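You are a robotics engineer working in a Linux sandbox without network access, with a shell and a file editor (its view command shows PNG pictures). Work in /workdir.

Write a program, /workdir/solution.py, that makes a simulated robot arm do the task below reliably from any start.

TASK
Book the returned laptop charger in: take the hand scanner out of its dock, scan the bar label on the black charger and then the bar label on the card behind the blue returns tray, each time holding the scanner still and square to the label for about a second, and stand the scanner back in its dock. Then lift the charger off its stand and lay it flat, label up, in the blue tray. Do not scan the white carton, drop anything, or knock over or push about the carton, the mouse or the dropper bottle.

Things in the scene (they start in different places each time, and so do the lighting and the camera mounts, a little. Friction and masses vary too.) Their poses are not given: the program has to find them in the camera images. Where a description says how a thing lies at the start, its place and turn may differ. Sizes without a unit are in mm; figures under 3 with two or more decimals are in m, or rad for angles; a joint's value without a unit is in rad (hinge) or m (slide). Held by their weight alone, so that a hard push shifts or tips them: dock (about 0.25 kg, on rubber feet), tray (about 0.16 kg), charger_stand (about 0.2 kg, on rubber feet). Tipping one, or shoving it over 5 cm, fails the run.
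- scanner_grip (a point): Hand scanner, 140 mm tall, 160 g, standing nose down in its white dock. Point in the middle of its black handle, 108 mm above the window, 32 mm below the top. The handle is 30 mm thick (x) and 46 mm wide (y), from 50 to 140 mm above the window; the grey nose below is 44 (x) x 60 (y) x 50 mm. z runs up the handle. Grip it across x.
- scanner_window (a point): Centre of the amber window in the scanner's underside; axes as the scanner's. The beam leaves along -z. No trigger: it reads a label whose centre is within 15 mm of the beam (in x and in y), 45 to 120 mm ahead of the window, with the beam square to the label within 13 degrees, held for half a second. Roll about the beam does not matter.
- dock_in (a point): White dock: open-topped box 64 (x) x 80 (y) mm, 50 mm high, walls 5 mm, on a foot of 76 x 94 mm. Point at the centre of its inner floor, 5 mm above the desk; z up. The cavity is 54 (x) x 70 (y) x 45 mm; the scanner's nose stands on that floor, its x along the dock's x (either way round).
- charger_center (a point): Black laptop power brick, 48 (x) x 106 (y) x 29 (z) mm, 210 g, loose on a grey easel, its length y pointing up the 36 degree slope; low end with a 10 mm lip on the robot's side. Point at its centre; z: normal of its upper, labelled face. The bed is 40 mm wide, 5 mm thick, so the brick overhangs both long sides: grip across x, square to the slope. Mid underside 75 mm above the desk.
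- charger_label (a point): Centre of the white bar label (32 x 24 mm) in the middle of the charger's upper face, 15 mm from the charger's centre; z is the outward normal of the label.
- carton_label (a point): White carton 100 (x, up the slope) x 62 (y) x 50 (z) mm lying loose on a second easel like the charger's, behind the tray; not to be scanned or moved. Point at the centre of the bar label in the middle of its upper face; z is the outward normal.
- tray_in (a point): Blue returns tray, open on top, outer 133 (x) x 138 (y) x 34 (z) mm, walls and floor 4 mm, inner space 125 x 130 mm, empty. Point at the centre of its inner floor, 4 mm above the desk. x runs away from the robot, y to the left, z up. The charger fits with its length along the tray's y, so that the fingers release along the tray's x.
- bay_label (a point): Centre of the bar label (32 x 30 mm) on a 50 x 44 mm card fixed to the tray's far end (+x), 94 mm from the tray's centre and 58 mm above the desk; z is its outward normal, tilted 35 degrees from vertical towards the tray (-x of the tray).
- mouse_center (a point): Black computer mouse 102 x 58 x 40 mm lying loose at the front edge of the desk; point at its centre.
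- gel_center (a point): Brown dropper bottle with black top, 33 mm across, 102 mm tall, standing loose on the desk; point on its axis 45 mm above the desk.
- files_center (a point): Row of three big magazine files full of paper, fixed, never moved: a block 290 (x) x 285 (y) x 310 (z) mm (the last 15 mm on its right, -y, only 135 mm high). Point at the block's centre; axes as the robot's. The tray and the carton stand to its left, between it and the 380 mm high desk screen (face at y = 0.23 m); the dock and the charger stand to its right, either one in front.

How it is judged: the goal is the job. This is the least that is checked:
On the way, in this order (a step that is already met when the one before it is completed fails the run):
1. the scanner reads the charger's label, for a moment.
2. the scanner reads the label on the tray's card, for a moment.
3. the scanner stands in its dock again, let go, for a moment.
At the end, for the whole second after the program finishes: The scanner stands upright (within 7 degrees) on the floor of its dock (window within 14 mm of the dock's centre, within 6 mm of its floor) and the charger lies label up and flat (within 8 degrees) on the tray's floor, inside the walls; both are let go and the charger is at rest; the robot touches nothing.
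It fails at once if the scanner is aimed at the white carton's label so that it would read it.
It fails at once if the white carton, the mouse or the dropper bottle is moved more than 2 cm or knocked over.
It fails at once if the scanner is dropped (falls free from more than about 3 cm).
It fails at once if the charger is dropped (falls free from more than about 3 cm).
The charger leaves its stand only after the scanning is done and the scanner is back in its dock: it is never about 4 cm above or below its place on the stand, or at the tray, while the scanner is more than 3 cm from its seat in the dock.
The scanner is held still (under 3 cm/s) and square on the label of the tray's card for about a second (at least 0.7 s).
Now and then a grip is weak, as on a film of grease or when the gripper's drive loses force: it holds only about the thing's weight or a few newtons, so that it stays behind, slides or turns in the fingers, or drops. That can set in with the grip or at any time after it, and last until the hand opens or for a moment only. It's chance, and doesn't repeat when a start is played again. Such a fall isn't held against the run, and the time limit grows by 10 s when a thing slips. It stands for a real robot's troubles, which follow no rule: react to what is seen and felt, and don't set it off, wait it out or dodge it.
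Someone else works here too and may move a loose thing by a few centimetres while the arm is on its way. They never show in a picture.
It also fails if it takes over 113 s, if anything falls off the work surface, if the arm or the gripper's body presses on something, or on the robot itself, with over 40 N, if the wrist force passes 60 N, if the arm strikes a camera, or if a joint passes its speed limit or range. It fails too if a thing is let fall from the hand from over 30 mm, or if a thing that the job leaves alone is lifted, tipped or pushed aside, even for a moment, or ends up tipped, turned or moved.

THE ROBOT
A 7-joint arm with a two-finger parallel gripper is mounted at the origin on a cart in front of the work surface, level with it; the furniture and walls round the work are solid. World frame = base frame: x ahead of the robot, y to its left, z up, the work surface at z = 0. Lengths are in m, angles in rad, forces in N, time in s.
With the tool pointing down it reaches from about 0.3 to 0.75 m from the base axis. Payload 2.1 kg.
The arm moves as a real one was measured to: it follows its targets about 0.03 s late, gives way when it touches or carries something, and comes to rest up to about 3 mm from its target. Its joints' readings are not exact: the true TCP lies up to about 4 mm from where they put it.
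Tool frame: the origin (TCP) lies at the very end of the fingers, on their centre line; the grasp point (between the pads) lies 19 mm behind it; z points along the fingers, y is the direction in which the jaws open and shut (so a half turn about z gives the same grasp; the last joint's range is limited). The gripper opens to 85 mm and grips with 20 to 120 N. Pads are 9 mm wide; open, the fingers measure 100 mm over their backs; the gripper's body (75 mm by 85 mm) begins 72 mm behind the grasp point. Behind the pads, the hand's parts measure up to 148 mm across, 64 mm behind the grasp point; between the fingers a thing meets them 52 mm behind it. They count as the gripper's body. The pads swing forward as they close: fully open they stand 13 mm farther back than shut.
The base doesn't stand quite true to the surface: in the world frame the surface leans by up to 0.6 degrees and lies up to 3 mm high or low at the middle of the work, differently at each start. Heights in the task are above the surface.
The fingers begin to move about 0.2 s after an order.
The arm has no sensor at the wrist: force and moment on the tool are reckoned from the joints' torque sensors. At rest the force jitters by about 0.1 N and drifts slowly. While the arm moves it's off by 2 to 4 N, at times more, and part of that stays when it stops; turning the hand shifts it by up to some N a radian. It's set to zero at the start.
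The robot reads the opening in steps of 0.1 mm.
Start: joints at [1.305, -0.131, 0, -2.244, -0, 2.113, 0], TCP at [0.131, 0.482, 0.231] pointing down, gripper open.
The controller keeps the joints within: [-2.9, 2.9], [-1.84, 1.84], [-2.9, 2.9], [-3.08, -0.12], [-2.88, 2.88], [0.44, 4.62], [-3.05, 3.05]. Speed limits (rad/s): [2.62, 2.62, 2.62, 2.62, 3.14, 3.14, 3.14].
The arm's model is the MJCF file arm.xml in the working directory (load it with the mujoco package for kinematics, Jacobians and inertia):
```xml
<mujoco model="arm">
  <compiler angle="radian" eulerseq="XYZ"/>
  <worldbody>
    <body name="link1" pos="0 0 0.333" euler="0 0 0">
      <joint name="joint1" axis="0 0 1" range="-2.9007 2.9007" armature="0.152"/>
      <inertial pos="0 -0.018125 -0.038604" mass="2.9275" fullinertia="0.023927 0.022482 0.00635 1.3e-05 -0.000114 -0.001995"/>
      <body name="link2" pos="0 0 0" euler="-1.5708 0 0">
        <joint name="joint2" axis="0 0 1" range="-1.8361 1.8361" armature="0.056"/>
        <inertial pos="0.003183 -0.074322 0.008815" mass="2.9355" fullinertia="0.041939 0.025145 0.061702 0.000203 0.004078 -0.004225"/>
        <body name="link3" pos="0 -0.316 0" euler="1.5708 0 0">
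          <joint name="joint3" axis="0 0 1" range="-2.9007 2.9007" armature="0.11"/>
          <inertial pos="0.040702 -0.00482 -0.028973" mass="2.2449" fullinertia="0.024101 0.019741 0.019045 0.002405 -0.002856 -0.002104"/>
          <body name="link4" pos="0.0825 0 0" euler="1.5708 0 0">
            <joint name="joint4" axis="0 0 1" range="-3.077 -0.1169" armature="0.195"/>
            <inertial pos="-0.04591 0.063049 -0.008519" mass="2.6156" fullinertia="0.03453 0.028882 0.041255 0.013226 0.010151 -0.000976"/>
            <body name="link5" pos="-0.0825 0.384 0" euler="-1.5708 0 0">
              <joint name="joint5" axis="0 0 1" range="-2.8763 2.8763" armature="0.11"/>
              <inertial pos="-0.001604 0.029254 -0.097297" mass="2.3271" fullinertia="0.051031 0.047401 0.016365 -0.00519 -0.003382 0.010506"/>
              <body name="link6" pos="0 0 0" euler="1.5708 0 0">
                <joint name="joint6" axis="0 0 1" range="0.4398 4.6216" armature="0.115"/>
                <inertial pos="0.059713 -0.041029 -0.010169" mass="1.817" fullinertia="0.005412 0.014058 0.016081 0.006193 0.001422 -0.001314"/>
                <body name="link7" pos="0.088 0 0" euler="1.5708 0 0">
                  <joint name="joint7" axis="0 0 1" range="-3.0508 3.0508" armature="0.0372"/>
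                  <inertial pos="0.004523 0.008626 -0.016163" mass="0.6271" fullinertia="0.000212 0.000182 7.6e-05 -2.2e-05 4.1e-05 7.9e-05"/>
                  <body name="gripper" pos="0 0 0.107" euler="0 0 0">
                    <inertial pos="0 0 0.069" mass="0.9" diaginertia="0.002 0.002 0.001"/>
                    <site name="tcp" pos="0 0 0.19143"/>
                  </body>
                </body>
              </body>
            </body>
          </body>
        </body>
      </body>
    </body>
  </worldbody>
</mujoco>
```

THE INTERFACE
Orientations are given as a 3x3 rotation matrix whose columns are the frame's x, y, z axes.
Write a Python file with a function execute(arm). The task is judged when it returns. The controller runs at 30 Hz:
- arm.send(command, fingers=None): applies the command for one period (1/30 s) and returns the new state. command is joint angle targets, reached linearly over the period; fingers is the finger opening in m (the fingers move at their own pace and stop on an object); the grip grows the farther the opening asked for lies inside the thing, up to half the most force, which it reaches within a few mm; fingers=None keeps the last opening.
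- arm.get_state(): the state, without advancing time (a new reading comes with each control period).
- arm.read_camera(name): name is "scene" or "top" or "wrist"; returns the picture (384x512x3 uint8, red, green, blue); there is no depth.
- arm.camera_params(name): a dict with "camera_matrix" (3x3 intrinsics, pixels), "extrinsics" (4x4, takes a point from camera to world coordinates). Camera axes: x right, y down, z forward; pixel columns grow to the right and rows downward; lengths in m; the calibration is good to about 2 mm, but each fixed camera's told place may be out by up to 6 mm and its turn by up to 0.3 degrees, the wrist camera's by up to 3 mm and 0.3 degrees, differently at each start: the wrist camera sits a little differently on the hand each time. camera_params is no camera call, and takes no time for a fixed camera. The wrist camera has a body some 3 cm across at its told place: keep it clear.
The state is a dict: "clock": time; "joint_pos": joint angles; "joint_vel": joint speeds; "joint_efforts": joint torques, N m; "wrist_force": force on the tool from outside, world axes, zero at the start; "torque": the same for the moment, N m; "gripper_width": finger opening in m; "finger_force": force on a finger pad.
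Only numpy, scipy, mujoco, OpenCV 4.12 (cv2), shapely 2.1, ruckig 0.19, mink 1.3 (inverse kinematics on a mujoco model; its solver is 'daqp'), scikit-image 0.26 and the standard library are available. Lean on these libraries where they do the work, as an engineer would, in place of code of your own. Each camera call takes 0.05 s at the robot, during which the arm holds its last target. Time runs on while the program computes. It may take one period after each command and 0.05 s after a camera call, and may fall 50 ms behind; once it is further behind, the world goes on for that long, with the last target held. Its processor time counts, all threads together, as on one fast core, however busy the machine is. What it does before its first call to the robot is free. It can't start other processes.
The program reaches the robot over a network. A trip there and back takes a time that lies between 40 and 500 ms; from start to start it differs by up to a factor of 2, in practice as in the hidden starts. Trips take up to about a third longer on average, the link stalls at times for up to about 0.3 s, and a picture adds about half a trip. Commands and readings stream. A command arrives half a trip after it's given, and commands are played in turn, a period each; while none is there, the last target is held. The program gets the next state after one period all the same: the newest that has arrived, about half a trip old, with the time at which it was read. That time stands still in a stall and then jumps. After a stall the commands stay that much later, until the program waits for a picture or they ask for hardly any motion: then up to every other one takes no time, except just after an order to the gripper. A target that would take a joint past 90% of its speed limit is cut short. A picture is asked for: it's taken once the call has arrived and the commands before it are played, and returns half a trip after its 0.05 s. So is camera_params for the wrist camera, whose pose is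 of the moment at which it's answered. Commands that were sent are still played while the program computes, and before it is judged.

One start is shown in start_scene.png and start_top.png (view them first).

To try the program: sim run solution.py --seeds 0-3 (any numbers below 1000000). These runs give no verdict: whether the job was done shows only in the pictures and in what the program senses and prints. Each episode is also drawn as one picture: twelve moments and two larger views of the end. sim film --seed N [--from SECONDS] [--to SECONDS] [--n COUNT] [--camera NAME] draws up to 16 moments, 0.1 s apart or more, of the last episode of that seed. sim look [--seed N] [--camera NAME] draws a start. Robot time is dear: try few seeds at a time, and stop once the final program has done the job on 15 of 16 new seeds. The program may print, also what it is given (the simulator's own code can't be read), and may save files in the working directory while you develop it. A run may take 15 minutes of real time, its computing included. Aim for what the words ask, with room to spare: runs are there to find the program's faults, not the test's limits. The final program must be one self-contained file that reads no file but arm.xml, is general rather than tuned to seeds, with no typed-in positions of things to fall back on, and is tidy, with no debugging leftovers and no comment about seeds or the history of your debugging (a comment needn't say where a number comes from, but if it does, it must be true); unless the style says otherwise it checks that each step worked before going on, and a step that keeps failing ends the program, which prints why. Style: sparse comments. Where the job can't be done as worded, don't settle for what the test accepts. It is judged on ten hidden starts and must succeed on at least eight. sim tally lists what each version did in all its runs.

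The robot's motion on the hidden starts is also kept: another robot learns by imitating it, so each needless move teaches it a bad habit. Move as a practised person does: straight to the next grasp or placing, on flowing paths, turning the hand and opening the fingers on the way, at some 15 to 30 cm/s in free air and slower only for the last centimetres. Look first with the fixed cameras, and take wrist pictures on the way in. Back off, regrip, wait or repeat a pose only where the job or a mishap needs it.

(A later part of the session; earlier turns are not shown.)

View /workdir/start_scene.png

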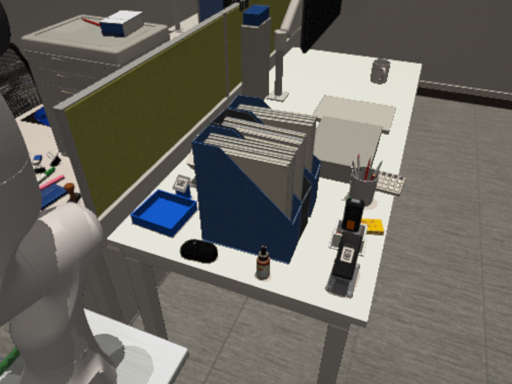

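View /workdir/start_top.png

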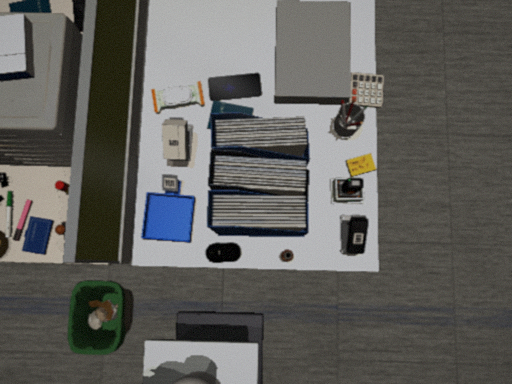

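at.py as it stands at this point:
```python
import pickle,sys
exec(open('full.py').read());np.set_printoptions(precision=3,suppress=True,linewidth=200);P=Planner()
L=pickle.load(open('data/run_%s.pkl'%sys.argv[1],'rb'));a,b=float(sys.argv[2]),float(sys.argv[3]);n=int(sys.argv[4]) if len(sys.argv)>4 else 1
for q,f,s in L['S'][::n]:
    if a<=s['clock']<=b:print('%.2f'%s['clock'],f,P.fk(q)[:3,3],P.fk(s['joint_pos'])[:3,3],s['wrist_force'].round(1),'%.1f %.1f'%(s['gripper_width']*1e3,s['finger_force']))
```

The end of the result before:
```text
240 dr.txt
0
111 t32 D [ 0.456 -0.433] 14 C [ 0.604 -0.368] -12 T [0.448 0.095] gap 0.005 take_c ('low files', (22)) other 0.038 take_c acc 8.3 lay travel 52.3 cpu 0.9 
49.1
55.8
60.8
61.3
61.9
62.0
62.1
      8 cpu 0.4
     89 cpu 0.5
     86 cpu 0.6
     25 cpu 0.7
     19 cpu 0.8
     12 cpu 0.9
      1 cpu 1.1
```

```bash
cd /workdir; python - <<'E'
import pickle
exec(open('full.py').read());P=Planner()
im=np.full((900,1800,3),255,'u1')
for k,f in enumerate(['220131091','220150190']):
    S=pickle.load(open('data/run_%s.pkl'%f,'rb'))['S'];t,i=np.unique([s['clock'] for _,_,s in S],return_index=True)
    p=np.array([P.fk(S[j][2]['joint_pos'])[:3,3] for j in i]);v=norm(p[4:]-p[:-4],axis=1)/(t[4:]-t[:-4]);y0=430+450*k
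    for g in(0,.1,.2,.3):cv2.line(im,(0,int(y0-g*1000)),(1800,int(y0-g*1000)),(200,200,200))
    cv2.polylines(im,[np.c_[t[2:-2]*48,y0-v*1000].astype('i4')],False,(200,0,0),2);cv2.polylines(im,[np.c_[t*48,y0-p[:,2]*1000].astype('i4')],False,(0,150,0),1)
cv2.imwrite('pics/a.png',im)
E
sed -n '/the job$/,$p' solution.py; awk 'length>120' solution.py; wc -l solution.py
```

View /workdir/pics/a.png

```text
# ---------------------------------------------------------------- the job

SCREEN_Y = 0.23
DOWN = frame(roll=np.pi)
HALF_TURN = frame(yaw=np.pi)
SCANNER_GRIP = frame(z=0.089, yaw=np.pi / 2) @ DOWN
CHARGER_GRIP = frame(z=-0.0075) @ DOWN
CHARGER_LABEL = frame(z=0.015)
SQUARE, LEANING = (.014, .0008, .0008, .02, .1, .005), (.014, .0008, .0008, .08, .1, .005)
SCAN_RANGE = 0.08
PAST_BOTTLE, OVER_FILES = 0.185, 0.39
WEAK_FORCE = 45
TRIES = 5


class Blocked(Mishap):
    """The planned path is not clear."""


class Bump(Mishap):
    """The hand met something."""


class Lost(Mishap):
    """The thing held is gone."""


class Weak(Mishap):
    """The grip is giving way; the thing is put back and gripped anew."""


def level(T, z=None):
    """T's place and heading, stood level."""
    return frame(T[0, 3], T[1, 3], T[2, 3] if z is None else z, np.arctan2(T[1, 0], T[0, 0]))


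def distance(A, B):
    return norm(A[:3, 3] - B[:3, 3])


def posture(T, elbow=0.0, wrist=0.0):
    """A posture that turns the hand about as in T, to start the inverse kinematics from."""
    bearing = np.arctan2(T[1, 3], T[0, 3])
    twist = (bearing - np.arctan2(T[1, 0], T[0, 0]) - wrist + np.pi + 0.3) % (2 * np.pi) - np.pi - 0.3
    return np.array([bearing - elbow, 0.2, elbow, -2.3, wrist, 2.5 + 0.5 * tilt_of(T @ DOWN), max(twist, -2.9)])


class Job:
    def __init__(self, arm):
        self.arm, self.plan = arm, Planner()
        self.state = arm.get_state()
        self.q = np.array(self.state['joint_pos'])
        self.fixed = {name: arm.camera_params(name) for name in ('top', 'scene')}
        wrist = arm.camera_params('wrist')
        self.lens, self.mount = wrist['camera_matrix'], inv(self.tool()) @ wrist['extrinsics']
        self.held = self.dock = None
        self.last_firm = 0.0
        self.unscanned = ['charger', 'tray']
        self.trued = self.fallen = self.astray = self.regrip = False

    def say(self, text):
        print(f"{self.state['clock']:5.1f} s: {text}")

    # ------------------------------------------------------------ moving

    def tool(self):
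        return self.plan.fk(self.state['joint_pos'])

    def target(self):
        return self.plan.fk(self.q)

    def send(self, q, fingers=None):
        self.q = q
        self.state = self.arm.send(q, fingers)
        if self.state['finger_force'] > WEAK_FORCE:
            self.last_firm = self.state['clock']

    def wait(self, periods, fingers=None):
        for _ in range(periods):
            self.send(self.q, fingers)

    def move(self, *legs, then=(), fingers=None, closing=False, limit=25, turn_back=0.0, least=-0.004):
        """Follow the legs. Brakes if the hand meets something, loses what it holds, or feels its grip weaken
        within `turn_back` of where it took hold."""
        path = self.plan.trajectory(self.q, legs, then)
        if min(map(self.plan.clearance, path[::4])) < min(least, self.plan.clearance(self.q) - 0.004):
            raise Blocked('no room for the arm on that path')
        rest = np.array(self.state['wrist_force'])
        for i, q in enumerate(path):
            self.send(q, 0.0 if closing and i >= len(path) - 6 else fingers)
            if norm(self.state['wrist_force'] - rest) > limit:
                touched = np.array(self.state['joint_pos'])
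                for q in np.linspace(self.q, touched, 4 + int(np.max(np.abs(self.q - touched) / Q_SPEED) / DT))[1:]:
                    self.send(q)
                raise Bump('the hand met something')
            if self.held is not None and (self.emptied() or self.weakened()
                                          and distance(self.tool(), self.plan.fk(self.q_grip)) < turn_back):
                for ahead in np.cumsum(np.linspace(1, 0, 8)[1:]):
                    self.send(np.array([np.interp(i + ahead, np.arange(len(path)), joint) for joint in path.T]))
                raise Lost('it slipped out of the fingers') if self.emptied() else Weak('the grip went weak')

    def weakened(self):
        return self.state['finger_force'] < WEAK_FORCE and self.state['clock'] - self.last_firm > 0.08

    def slipping(self):
        return self.weakened() or distance(self.held, self.as_gripped) > 0.015

    def emptied(self):
        return self.state['gripper_width'] < self.width - 0.014

    def cheapest(self, options, give):
        """Cost and joints of the (pose, posture) option that is soonest reached, uncramped and with a plain wrist."""
        costs = [(np.inf, None)]
        for T, near in options:
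            with suppress(Mishap):
                q = self.plan.ik(T, near, give)
                cramped = max(0, 0.02 - self.plan.clearance(q))
                costs.append((0.5 * norm(q - self.q) + 0.4 * abs(q[4]) + 2 * max(0, q[5] - 3.3) + 400 * cramped, q))
        return min(costs, key=lambda cost: cost[0])

    def files_between(self, A, B):
        low, high = self.plan.boxes['files']
        right, left = sorted([A[1, 3], B[1, 3]])
        return right < high[1] + 0.02 and left > low[1] - 0.02

    def round_files(self, goal, height):
        """Corners that take the TCP to `goal` past the front of the files, if they are in the way."""
        here, (low, high) = self.target(), self.plan.boxes['files']
        if not self.files_between(here, goal):
            return []
        left = high[1] + (0.11 if here[0, 3] > low[0] - 0.15 else 0)
        return [(low[0] - 0.09, np.clip(T[1, 3], low[1] - 0.09, left), height) for T in (here, goal)]

    def over_files(self, start, goal):
        return [(*T[:2, 3], max(T[2, 3], OVER_FILES)) for T in (start, goal)] if self.files_between(start, goal) else []

    def reach_in(self, goal, depth):
        """Slide the open fingers the last `depth` round a thing and start them closing."""
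        backs = () if self.regrip else (depth, 0.012)
        legs = [(self.plan.ik(self.plan.fk(goal) @ frame(z=-back), goal), NEAR) for back in backs]
        self.move(*legs, (goal, 1.5 * SLOW), closing=True, limit=15)

    def grip(self, model, pose, thickness):
        widths = []
        while len(widths) < 40 and not (len(widths) > 3 and np.ptp(widths[-3:]) < 3e-4
                                        and (self.state['finger_force'] > WEAK_FORCE or widths[-1] < 0.003)):
            self.wait(1, 0.0)
            widths.append(self.state['gripper_width'])
        if abs(widths[-1] - thickness) > 0.007:
            raise Mishap(f'the fingers closed to {widths[-1] * 1000:.0f} mm')
        if self.state['finger_force'] < WEAK_FORCE:
            self.let_go(0.074)
            raise Weak('the grip is weak')
        self.model, self.width, self.q_grip = model, widths[-1], self.q
        # The pads have turned the thing square to themselves.
        held, across = inv(self.tool()) @ pose, 0 if model is SCANNER else 1
        square = Rotation.align_vectors((0, np.sign(held[1, across]), 0), held[:3, across])[0].as_matrix()
        held[:3, :3] = square @ held[:3, :3]
        self.hold(held)
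        self.as_gripped = self.held

    def hold(self, held):
        self.held = held
        if self.model is SCANNER:
            self.plan.carry(apply(held, np.array([(0, -.01, .02), (0, .01, .02), (0, 0, .06)])), 0.027)
        else:
            self.plan.carry(apply(held, np.array([(-.03, 0, 0), (0, 0, 0), (.03, 0, 0)])), 0.026)

    def let_go(self, opening):
        self.held = None
        self.plan.carry()
        self.wait(11, opening)

    # ------------------------------------------------------------ seeing

    def fixed_view(self, name):
        image = self.arm.read_camera(name)
        self.state = self.arm.get_state()
        return View(image, self.fixed[name]['camera_matrix'], self.fixed[name]['extrinsics'])

    def wrist_view(self):
        """A wrist picture with the hand masked; also measures how the thing held sits in the fingers."""
        image = self.arm.read_camera('wrist')
        self.state = self.arm.get_state()
        tool = self.tool()
        view = View(image, self.lens, tool @ self.mount)
        hide_hand(view, tool, self.state['gripper_width'])
        if self.held is not None:
            if self.emptied():
                raise Lost('it slipped out of the fingers')
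            T, quality = self.fit_held(view, tool)
            if quality < 0.4:
                raise Mishap('cannot see how it sits in the fingers')
            self.hold(inv(tool) @ T)
            for part in self.model:
                view.hide(apply(T, part.corners))
        return view

    def fit_held(self, view, tool):
        """Pose of the thing held. Its depth is the least sure, so that is kept unless it has clearly slid."""
        T, pads, reaches = tool @ self.held, tool @ frame(z=-0.015), (10, 5, 3, 2)
        kept = refine([view], self.model, T, pads, (.005, .003, .0002, .01, .05, .02), reaches)
        poses = grid(T, pads, span(.021, .003), (0,), np.arange(-.01, .05, .005), pitch=span(1, .05))
        free = refine([view], self.model, search([view], self.model, T, poses, .002), pads,
                      (.01, .003, .02, .01, .1, .02), reaches)
        slid = abs((free[0] - T)[:3, 3] @ tool[:3, 2]) > 0.006
        return free if free[1] > kept[1] + (-0.02 if slid else 0.1) else kept

    def find(self, view, model, T, name, step=0.004):
        """The thing last seen at T, which may have been moved since."""
        found, quality = locate([view], model, T, 0.056, 0.056, 0.3, step)
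        if quality < 0.55:
            raise Mishap(f'the {name} is not to be seen')
        return found

    def survey(self):
        top, scene = self.fixed_view('top'), self.fixed_view('scene')
        front, quality = locate([top, scene], FILE_FRONT, frame(0.5, -0.15), 0.15, 0.2, 0, 0.012, 0.001)
        if quality < 0.3:
            raise Mishap('the files are not to be seen')
        x, y = front[0, 3] + 0.13, front[1, 3]
        poses = []
        for name, model, T, half_y, step in (
                ('tray', TRAY, frame(x - 0.1, (y + .1425 + SCREEN_Y) / 2), 0.06, 0.008),
                ('scanner', DOCKED, frame(x - 0.07, y - 0.25) @ SEAT, 0.08, 0.004),
                ('charger', CHARGER, frame(x - 0.07, y - 0.25, 0.075, 0, -SLOPE) @ frame(z=0.0145), 0.09, 0.006)):
            T, quality = locate([top], model, T, 0.15, half_y, 0.5, step, 0.001)
            if quality < 0.55:
                raise Mishap(f'the {name} is not to be seen')
            poses.append(T)
        self.tray, self.scanner, self.charger = poses
        self.plan.boxes = {'files': [(x - .145, y - .1275, -1), (x + .145, y + .1425, .31)],
                           'low files': [(x - .145, y - .1425, -1), (x + .145, y, .135)],
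                           'screen': [(x - .24, SCREEN_Y, -1), (x + 1, SCREEN_Y + .1, .38)]}

    # ------------------------------------------------------------ the scanner

    def take_scanner(self):
        for _ in range(3):
            if not self.regrip:
                above = shifted(level(self.scanner) @ SCANNER_GRIP, z=0.095)
                vias = self.round_files(above, 0.28)
                self.move((self.plan.ik(above, posture(above)), FAST if vias else NEAR, vias), fingers=0.068)
            before = self.scanner
            try:
                self.scanner = self.find(self.wrist_view(), SCANNER, before, 'scanner', 0.003)
            except Mishap:
                if self.fallen:
                    raise Failure('the scanner has fallen outside its dock, and cannot be stood up again')
                raise
            if not self.trued and distance(before, self.scanner) < 0.014:
                # So small a difference is the top camera's error, which the other things largely share.
                error = (self.scanner - before)[:2, 3]
                self.charger, self.tray = shifted(self.charger, *error), shifted(self.tray, *error / 2)
            self.trued, self.fallen = True, False
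            if distance(before, self.scanner) < 0.03:
                break
        under = level(self.scanner) @ inv(SEAT)
        self.dock = level(self.dock, under[2, 3]) if self.dock is not None and distance(self.dock, under) < 0.01 else under
        goal = self.plan.ik(level(self.scanner) @ SCANNER_GRIP, self.q, (.0008, .0008, .0008, .005, .04, .005))
        self.reach_in(goal, 0.065)
        self.grip(SCANNER, self.scanner, 0.029)

    def aim(self, label, near, roll=0.0):
        """Joints that hold the scanner square on the label."""
        T = label @ frame(z=SCAN_RANGE, yaw=roll) @ inv(self.held)
        return self.plan.ik(T, near, (.001, .001, .008, .05, .05, .35), apply(self.held, np.array([0, 0, -SCAN_RANGE])))

    def go_to_label(self, label):
        goal = self.aim(label, posture(label @ SCANNER_GRIP))
        T, here, legs = self.plan.fk(goal), self.target(), []
        vias = self.round_files(T, PAST_BOTTLE + self.held[2, 3])
        height = (here @ self.held)[2, 3]
        if height < 0.07:
            legs = [(self.plan.ik(shifted(here, z=0.085 - height), self.q), 1.3 * NEAR)]
        if height < 0.14:
            vias = [(*here[:2, 3], min(T[2, 3] + 0.25 * distance(here, T), 0.31)), *vias]
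        self.move(*legs, (goal, FAST, vias), turn_back=0.4)

    def scan(self, name):
        """Hold the scanner on a label until pictures about a second apart both show it on target."""
        model, mark = {'charger': (CHARGER, CHARGER_LABEL), 'tray': (TRAY, CARD)}[name]
        self.go_to_label(getattr(self, name) @ mark)
        since = None
        for _ in range(9):
            view = self.wrist_view()
            if name == 'charger' and self.slipping():
                raise Weak('the scanner is slipping')
            try:
                setattr(self, name, self.find(view, model, getattr(self, name), name, 0.005))
            except Mishap:
                # The scanner may hide it: look past it from the side.
                self.move((self.aim(getattr(self, name) @ mark @ frame(-0.05, 0, 0.04), self.q), NEAR))
                setattr(self, name, self.find(self.wrist_view(), model, getattr(self, name), name, 0.005))
            label = getattr(self, name) @ mark
            seen = inv(self.tool() @ self.held) @ label
            allowed = 0.0075 if since is None else 0.0095
            if max(abs(seen[:2, 3])) > allowed or abs(seen[2, 3] + SCAN_RANGE) > 0.018 or tilt_of(seen) > 0.12:
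                since = None
                self.move((self.aim(label, self.q, -np.arctan2(seen[1, 0], seen[0, 0])), NEAR))
            elif since is None:
                since = self.state['clock']
                self.wait(14)
            elif self.state['clock'] - since > 0.75:
                return
        raise Mishap(f"the scanner would not settle on the {name}'s label")

    def look_at_dock(self):
        """Find the dock from just above it or, if its faint edges are not where they were, from higher up."""
        seat = self.dock @ SEAT
        look = shifted(seat, x=-0.015, z=0.09) @ inv(self.held)
        height = PAST_BOTTLE + self.held[2, 3]
        vias = [*self.round_files(look, height), (*look[:2, 3], height)]
        self.move((self.plan.ik(look, self.q_grip, LOOSE), FAST, vias))
        dock, quality = locate([self.wrist_view()], DOCK, self.dock, 0.004, 0.004, 0.06, 0.002, 0.001)
        if quality < 0.5 or distance(dock, self.dock) > 0.005:
            self.move((self.plan.ik(shifted(seat, x=-0.045, z=0.17) @ inv(self.held), self.q, LOOSE), FAST, []))
            dock, quality = locate([self.wrist_view()], DOCK, self.dock, 0.05, 0.05, 0.25, 0.0025, 0.001)
            if quality < 0.35:
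                raise Mishap('the dock is not to be seen')
        self.dock = level(dock, self.dock[2, 3])

    def dock_scanner(self):
        seat = self.dock @ SEAT
        goal = self.plan.ik(shifted(seat, z=-0.001) @ inv(self.held), self.q_grip)
        T, height = self.plan.fk(goal), (self.target() @ self.held - seat)[2, 3]
        legs = [(self.plan.ik(shifted(T, z=z), goal), speed)
                for z, speed in ((0.06, NEAR), (0.038, SLOW), (0.012, 2 * SLOW)) if z < height]
        if height > 0.07:
            legs[0] += ([shifted(T, z=(height + 0.06) / 2)[:3, 3]],)
        try:
            self.move(*legs, (goal, SLOW), limit=10)
        except Bump:
            if (self.tool() @ self.held)[2, 3] > seat[2, 3] + 0.012:
                raise
        held = self.held
        self.let_go(0.068)
        T, quality = refine([self.wrist_view()], SCANNER, self.tool() @ held, level_axes(seat),
                            (.005, .005, .005, .05, .05, .05), (14, 8, 4, 2))
        self.scanner = seat
        if quality < 0.45 or distance(T, seat) > 0.012 or tilt_of(T) > 0.1:
            raise Mishap('the scanner does not stand in its dock')

    # ------------------------------------------------------------ the charger

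    def in_tray(self):
        T = inv(self.tray) @ self.charger
        return T[2, 3] < 0.027 and tilt_of(T) < 0.11 and np.all(np.abs(apply(T, BRICK)[:, :2]) < (0.068, 0.07))

    def search_desk(self):
        """Clear the top camera's view and look for the charger, label up, on the desk or on the files."""
        low, high = np.array(self.plan.boxes['files'])
        here = self.target()
        aside = level(here) @ DOWN
        aside[:3, 3] = low[0] - 0.14, np.clip(here[1, 3], -0.3, 0.1), OVER_FILES
        self.move((self.plan.ik(aside, self.q, LOOSE), FAST, [(*here[:2, 3], max(here[2, 3], 0.3))]))
        top, (x, y, _) = self.fixed_view('top'), (low + high) / 2
        self.charger, quality = max((locate([top], CHARGER, frame(x, y, z), half_x, half_y, np.pi / 2, 0.006, 0.001)
                                     for z, half_x, half_y in ((0.02, 0.23, 0.36), (high[2] + 0.01, 0.15, 0.15))),
                                    key=lambda fit: fit[1])
        if quality < 0.6:
            raise Failure('the charger has fallen, and does not lie label up on the desk')
        self.astray = False
        if np.all((low < self.charger[:3, 3])[:2] & (self.charger[:3, 3] < high)[:2]) != (self.charger[2, 3] > 0.2):
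            # Seen at the wrong height: slide it along the camera's line of sight to the right one.
            z = 0.02 if self.charger[2, 3] > 0.2 else high[2] + 0.01
            sight = self.charger[:3, 3] - top.pose[:3, 3]
            self.charger = shifted(self.charger, *sight * (z - self.charger[2, 3]) / sight[2])

    def find_fallen(self, view):
        """The charger, which may lean on something."""
        T = locate([view], CHARGER, self.charger, 0.056, 0.056, 0.4, 0.004)[0]
        for _ in range(2):
            along = T[:3, 3] - view.pose[:3, 3]
            poses = np.concatenate([grid(shifted(T, *along * share), T, span(.004, .004), span(.004, .004),
                                         pitch=span(.45, .15), roll=span(.45, .15)) for share in span(0.16, 0.04)])
            T = search([view], CHARGER, T, poses, 0.002)
        T, quality = refine([view], CHARGER, T, T, (.02, .02, .03, .3, .3, .1), (8, 5, 3, 2))
        if quality < 0.55:
            raise Mishap('the charger is not to be seen')
        return T

    def charger_grip(self):
        """Joints that grip the charger and the give they use: the hand leans aside only if the files crowd it."""
        grips = [self.charger @ flip @ CHARGER_GRIP for flip in (np.eye(4), HALF_TURN)]
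        options = [(T, posture(T, *bend)) for T in grips for bend in ((0, 1), (-.6, 1.2), (.6, .3), (.6, -.8))]
        cost, goal = self.cheapest(options, SQUARE)
        if cost > 2.8:
            leaning_cost, leaning = self.cheapest(options, LEANING)
            if leaning_cost < cost - 0.3:
                return leaning, LEANING
        if goal is None:
            raise Mishap('the charger is out of reach')
        return goal, SQUARE

    def go_to_charger(self, goal):
        here, look = self.target(), shifted(self.plan.fk(goal) @ frame(z=-0.045), z=0.055)
        legs, vias, boxes = [], self.over_files(here, look), dict(self.plan.boxes)
        if norm((here - self.scanner)[:2, 3]) < 0.03 and here[2, 3] < 0.16:
            del self.plan.boxes['scanner']  # the fingers are still round it
            legs = [(self.plan.ik(shifted(here, z=0.165 - here[2, 3]), self.q), 1.3 * NEAR)]
            vias = [(*here[:2, 3], 0.22)]
        q = self.plan.ik(look, goal, LOOSE)
        try:
            self.move(*legs, (q, FAST, vias), then=[goal], fingers=0.074, least=0.008)
        except Blocked:
            wide = [(T[0, 3], T[1, 3] - 0.04, 0.3) for T in (here, look)]
            self.move(*legs, (q, FAST, wide), then=[goal], fingers=0.074)
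        self.plan.boxes = boxes

    def take_charger(self):
        """Grip the charger, unless it turns out to lie in the tray already."""
        x, y = self.scanner[:2, 3]
        self.plan.boxes['scanner'] = [(x - .019, y - .026, 0), (x + .019, y + .026, .145)]
        goal, give = (self.q, LEANING) if self.regrip else self.charger_grip()
        flip = np.eye(4) if self.plan.fk(goal)[:3, 0] @ self.charger[:3, 0] > 0 else HALF_TURN
        for _ in range(3):
            if not self.regrip:
                self.go_to_charger(goal)
            view, before = self.wrist_view(), self.charger
            try:
                self.charger = self.find_fallen(view) if self.fallen else self.find(view, CHARGER, before, 'charger')
            except Mishap:
                self.astray = self.fallen
                raise
            if self.fallen and distance(self.charger, self.tray) < 0.12:
                with suppress(Mishap):
                    self.tray = self.find(view, TRAY, self.tray, 'tray', 0.005)
                if self.in_tray():
                    return
            goal = self.plan.ik(self.charger @ flip @ CHARGER_GRIP, goal, give)
            if distance(before, self.charger) < 0.03:
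                break
        self.reach_in(goal, 0.04)
        self.grip(CHARGER, self.charger, 0.046)

    def put_charger_back(self):
        """Set it down a little up the slope: on the stand's lip it would slide off."""
        self.charger = self.charger @ frame(x=0.012 if tilt_of(self.charger) > 0.3 else 0.0)
        down, over = (self.plan.ik(self.charger @ frame(z=z) @ inv(self.held), self.q_grip) for z in (0, 0.018))
        legs = [(over, NEAR)] if distance(self.target(), self.plan.fk(down)) > 0.025 else []
        with suppress(Bump):
            self.move(*legs, (down, SLOW), limit=10)
        self.fallen = True
        self.let_go(0.074)

    def laying(self):
        """Joints that lay the charger in the tray, whichever way round suits the arm. If it has turned far in
        the fingers, the hand leans only a little and sets its low end down."""
        lean = np.arctan2(self.held[0, 2], -self.held[2, 2])
        options = []
        for yaw in (np.pi / 2, -np.pi / 2):
            T = level(self.tray) @ frame(yaw=yaw) @ inv(self.held)
            T = T @ frame(*self.held[:3, 3], pitch=np.clip(lean, -0.2, 0.2) - lean) @ frame(*-self.held[:3, 3])
            T = shifted(T, z=self.tray[2, 3] + 0.0015 - apply(T @ self.held, BRICK)[:, 2].min())
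            options.append((T, posture(T, 0.7)))
        goal = self.cheapest(options, (.006, .01, .0008, .02, .02, .05))[1]
        if goal is None:
            raise Mishap('the tray is out of reach')
        return goal

    def lay_charger(self, turn_back=0.04):
        here, goal = self.target(), self.laying()
        look, legs = shifted(self.plan.fk(goal), z=0.095), []
        if distance(here @ self.held, self.charger) < 0.01:
            clear = here @ frame(z=-0.02)
            here = shifted(clear, z=0.05)
            legs = [(self.plan.ik(clear, self.q), NEAR), (self.plan.ik(here, self.q, LOOSE), FAST)]
        self.move(*legs, (self.plan.ik(look, goal), FAST, self.over_files(here, look)), then=[goal],
                  turn_back=turn_back if legs else 0.0)
        self.tray = self.find(self.wrist_view(), TRAY, self.tray, 'tray', 0.005)
        goal = self.laying()
        over, nearly = (self.plan.ik(shifted(self.plan.fk(goal), z=z), goal) for z in (0.055, 0.015))
        try:
            self.move((over, NEAR, []), (nearly, 0.8 * NEAR), (goal, SLOW), limit=10)
        except Bump:
            if distance(self.tool(), self.plan.fk(goal)) > 0.015:
                raise
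        self.charger, self.fallen = level(self.tool() @ self.held, self.tray[2, 3] + 0.0185), True
        self.let_go(0.072)
        self.charger, quality = refine([self.wrist_view()], CHARGER, self.charger, level_axes(self.charger),
                                       (.005, .005, .005, .1, .1, .1), (14, 8, 4, 2))
        if quality < 0.5 or not self.in_tray():
            raise Mishap('the charger does not lie flat in the tray')
        self.move((self.plan.ik(shifted(self.target(), z=0.09), self.q), 1.5 * NEAR))

    # ------------------------------------------------------------ the whole

    def back_off(self):
        """Draw the hand up from whatever it was working at."""
        if self.held is None:
            self.let_go(0.074)
        here = self.target()
        with suppress(Mishap):
            if here[2, 3] < 0.17:
                out = here @ frame(z=-0.025)
                self.move((self.plan.ik(out, self.q), NEAR), (self.plan.ik(shifted(out, z=0.06), self.q, LOOSE), NEAR),
                          limit=40)

    def persist(self, name, step):
        self.regrip = False
        for _ in range(TRIES):
            try:
                return step()
            except Mishap as reason:
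                self.say(f'{name}: {reason}')
                if isinstance(reason, Lost):
                    self.held, self.fallen = None, True
                    self.astray = self.model is CHARGER and distance(self.tool(), self.charger) > 0.12
                self.regrip = isinstance(reason, Weak)
                if self.plan.boxes and not self.regrip:
                    self.back_off()
        raise Failure(f'{name} went wrong {TRIES} times')

    def scanning(self):
        if self.held is None:
            self.take_scanner()
        while self.unscanned:
            try:
                self.scan(self.unscanned[0])
                self.unscanned.pop(0)
            except Weak:
                self.wrist_view()
                if self.slipping():
                    if norm((self.tool() @ self.held - self.dock)[:2, 3]) > 0.03:
                        self.look_at_dock()
                    self.dock_scanner()
                    raise
        self.look_at_dock()
        self.dock_scanner()

    def returning(self):
        if self.held is None:
            if self.astray:
                self.search_desk()
            self.take_charger()
        if self.held is not None:
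            try:
                self.lay_charger()
            except Weak:
                self.wrist_view()
                if self.slipping() and norm(turn(self.held, self.as_gripped)) < 0.2:
                    self.put_charger_back()
                    raise
                self.lay_charger(turn_back=0.0)


def execute(arm):
    cv2.setNumThreads(1)
    job = Job(arm)
    try:
        job.persist('looking over the desk', job.survey)
        job.persist('scanning', job.scanning)
        job.persist('returning the charger', job.returning)
        job.say('done')
    except Failure as reason:
        job.say(f'stopped: {reason}')
        self.dock = level(self.dock, under[2, 3]) if self.dock is not None and distance(self.dock, under) < 0.01 else under
994 solution.py
```

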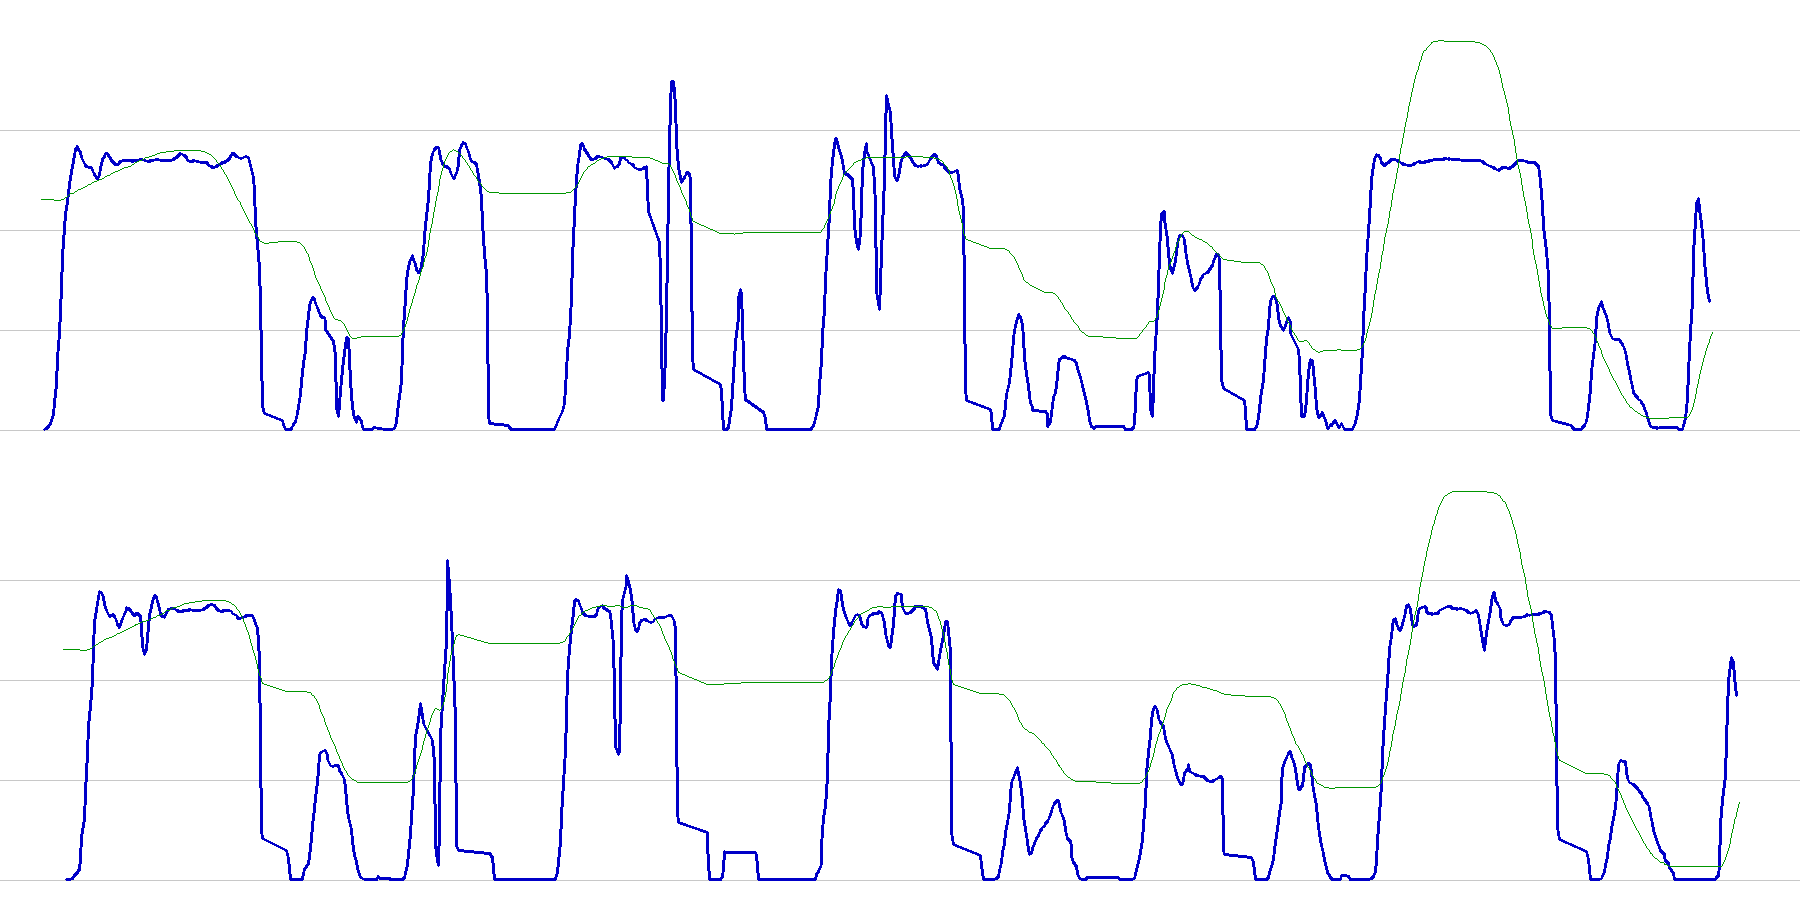

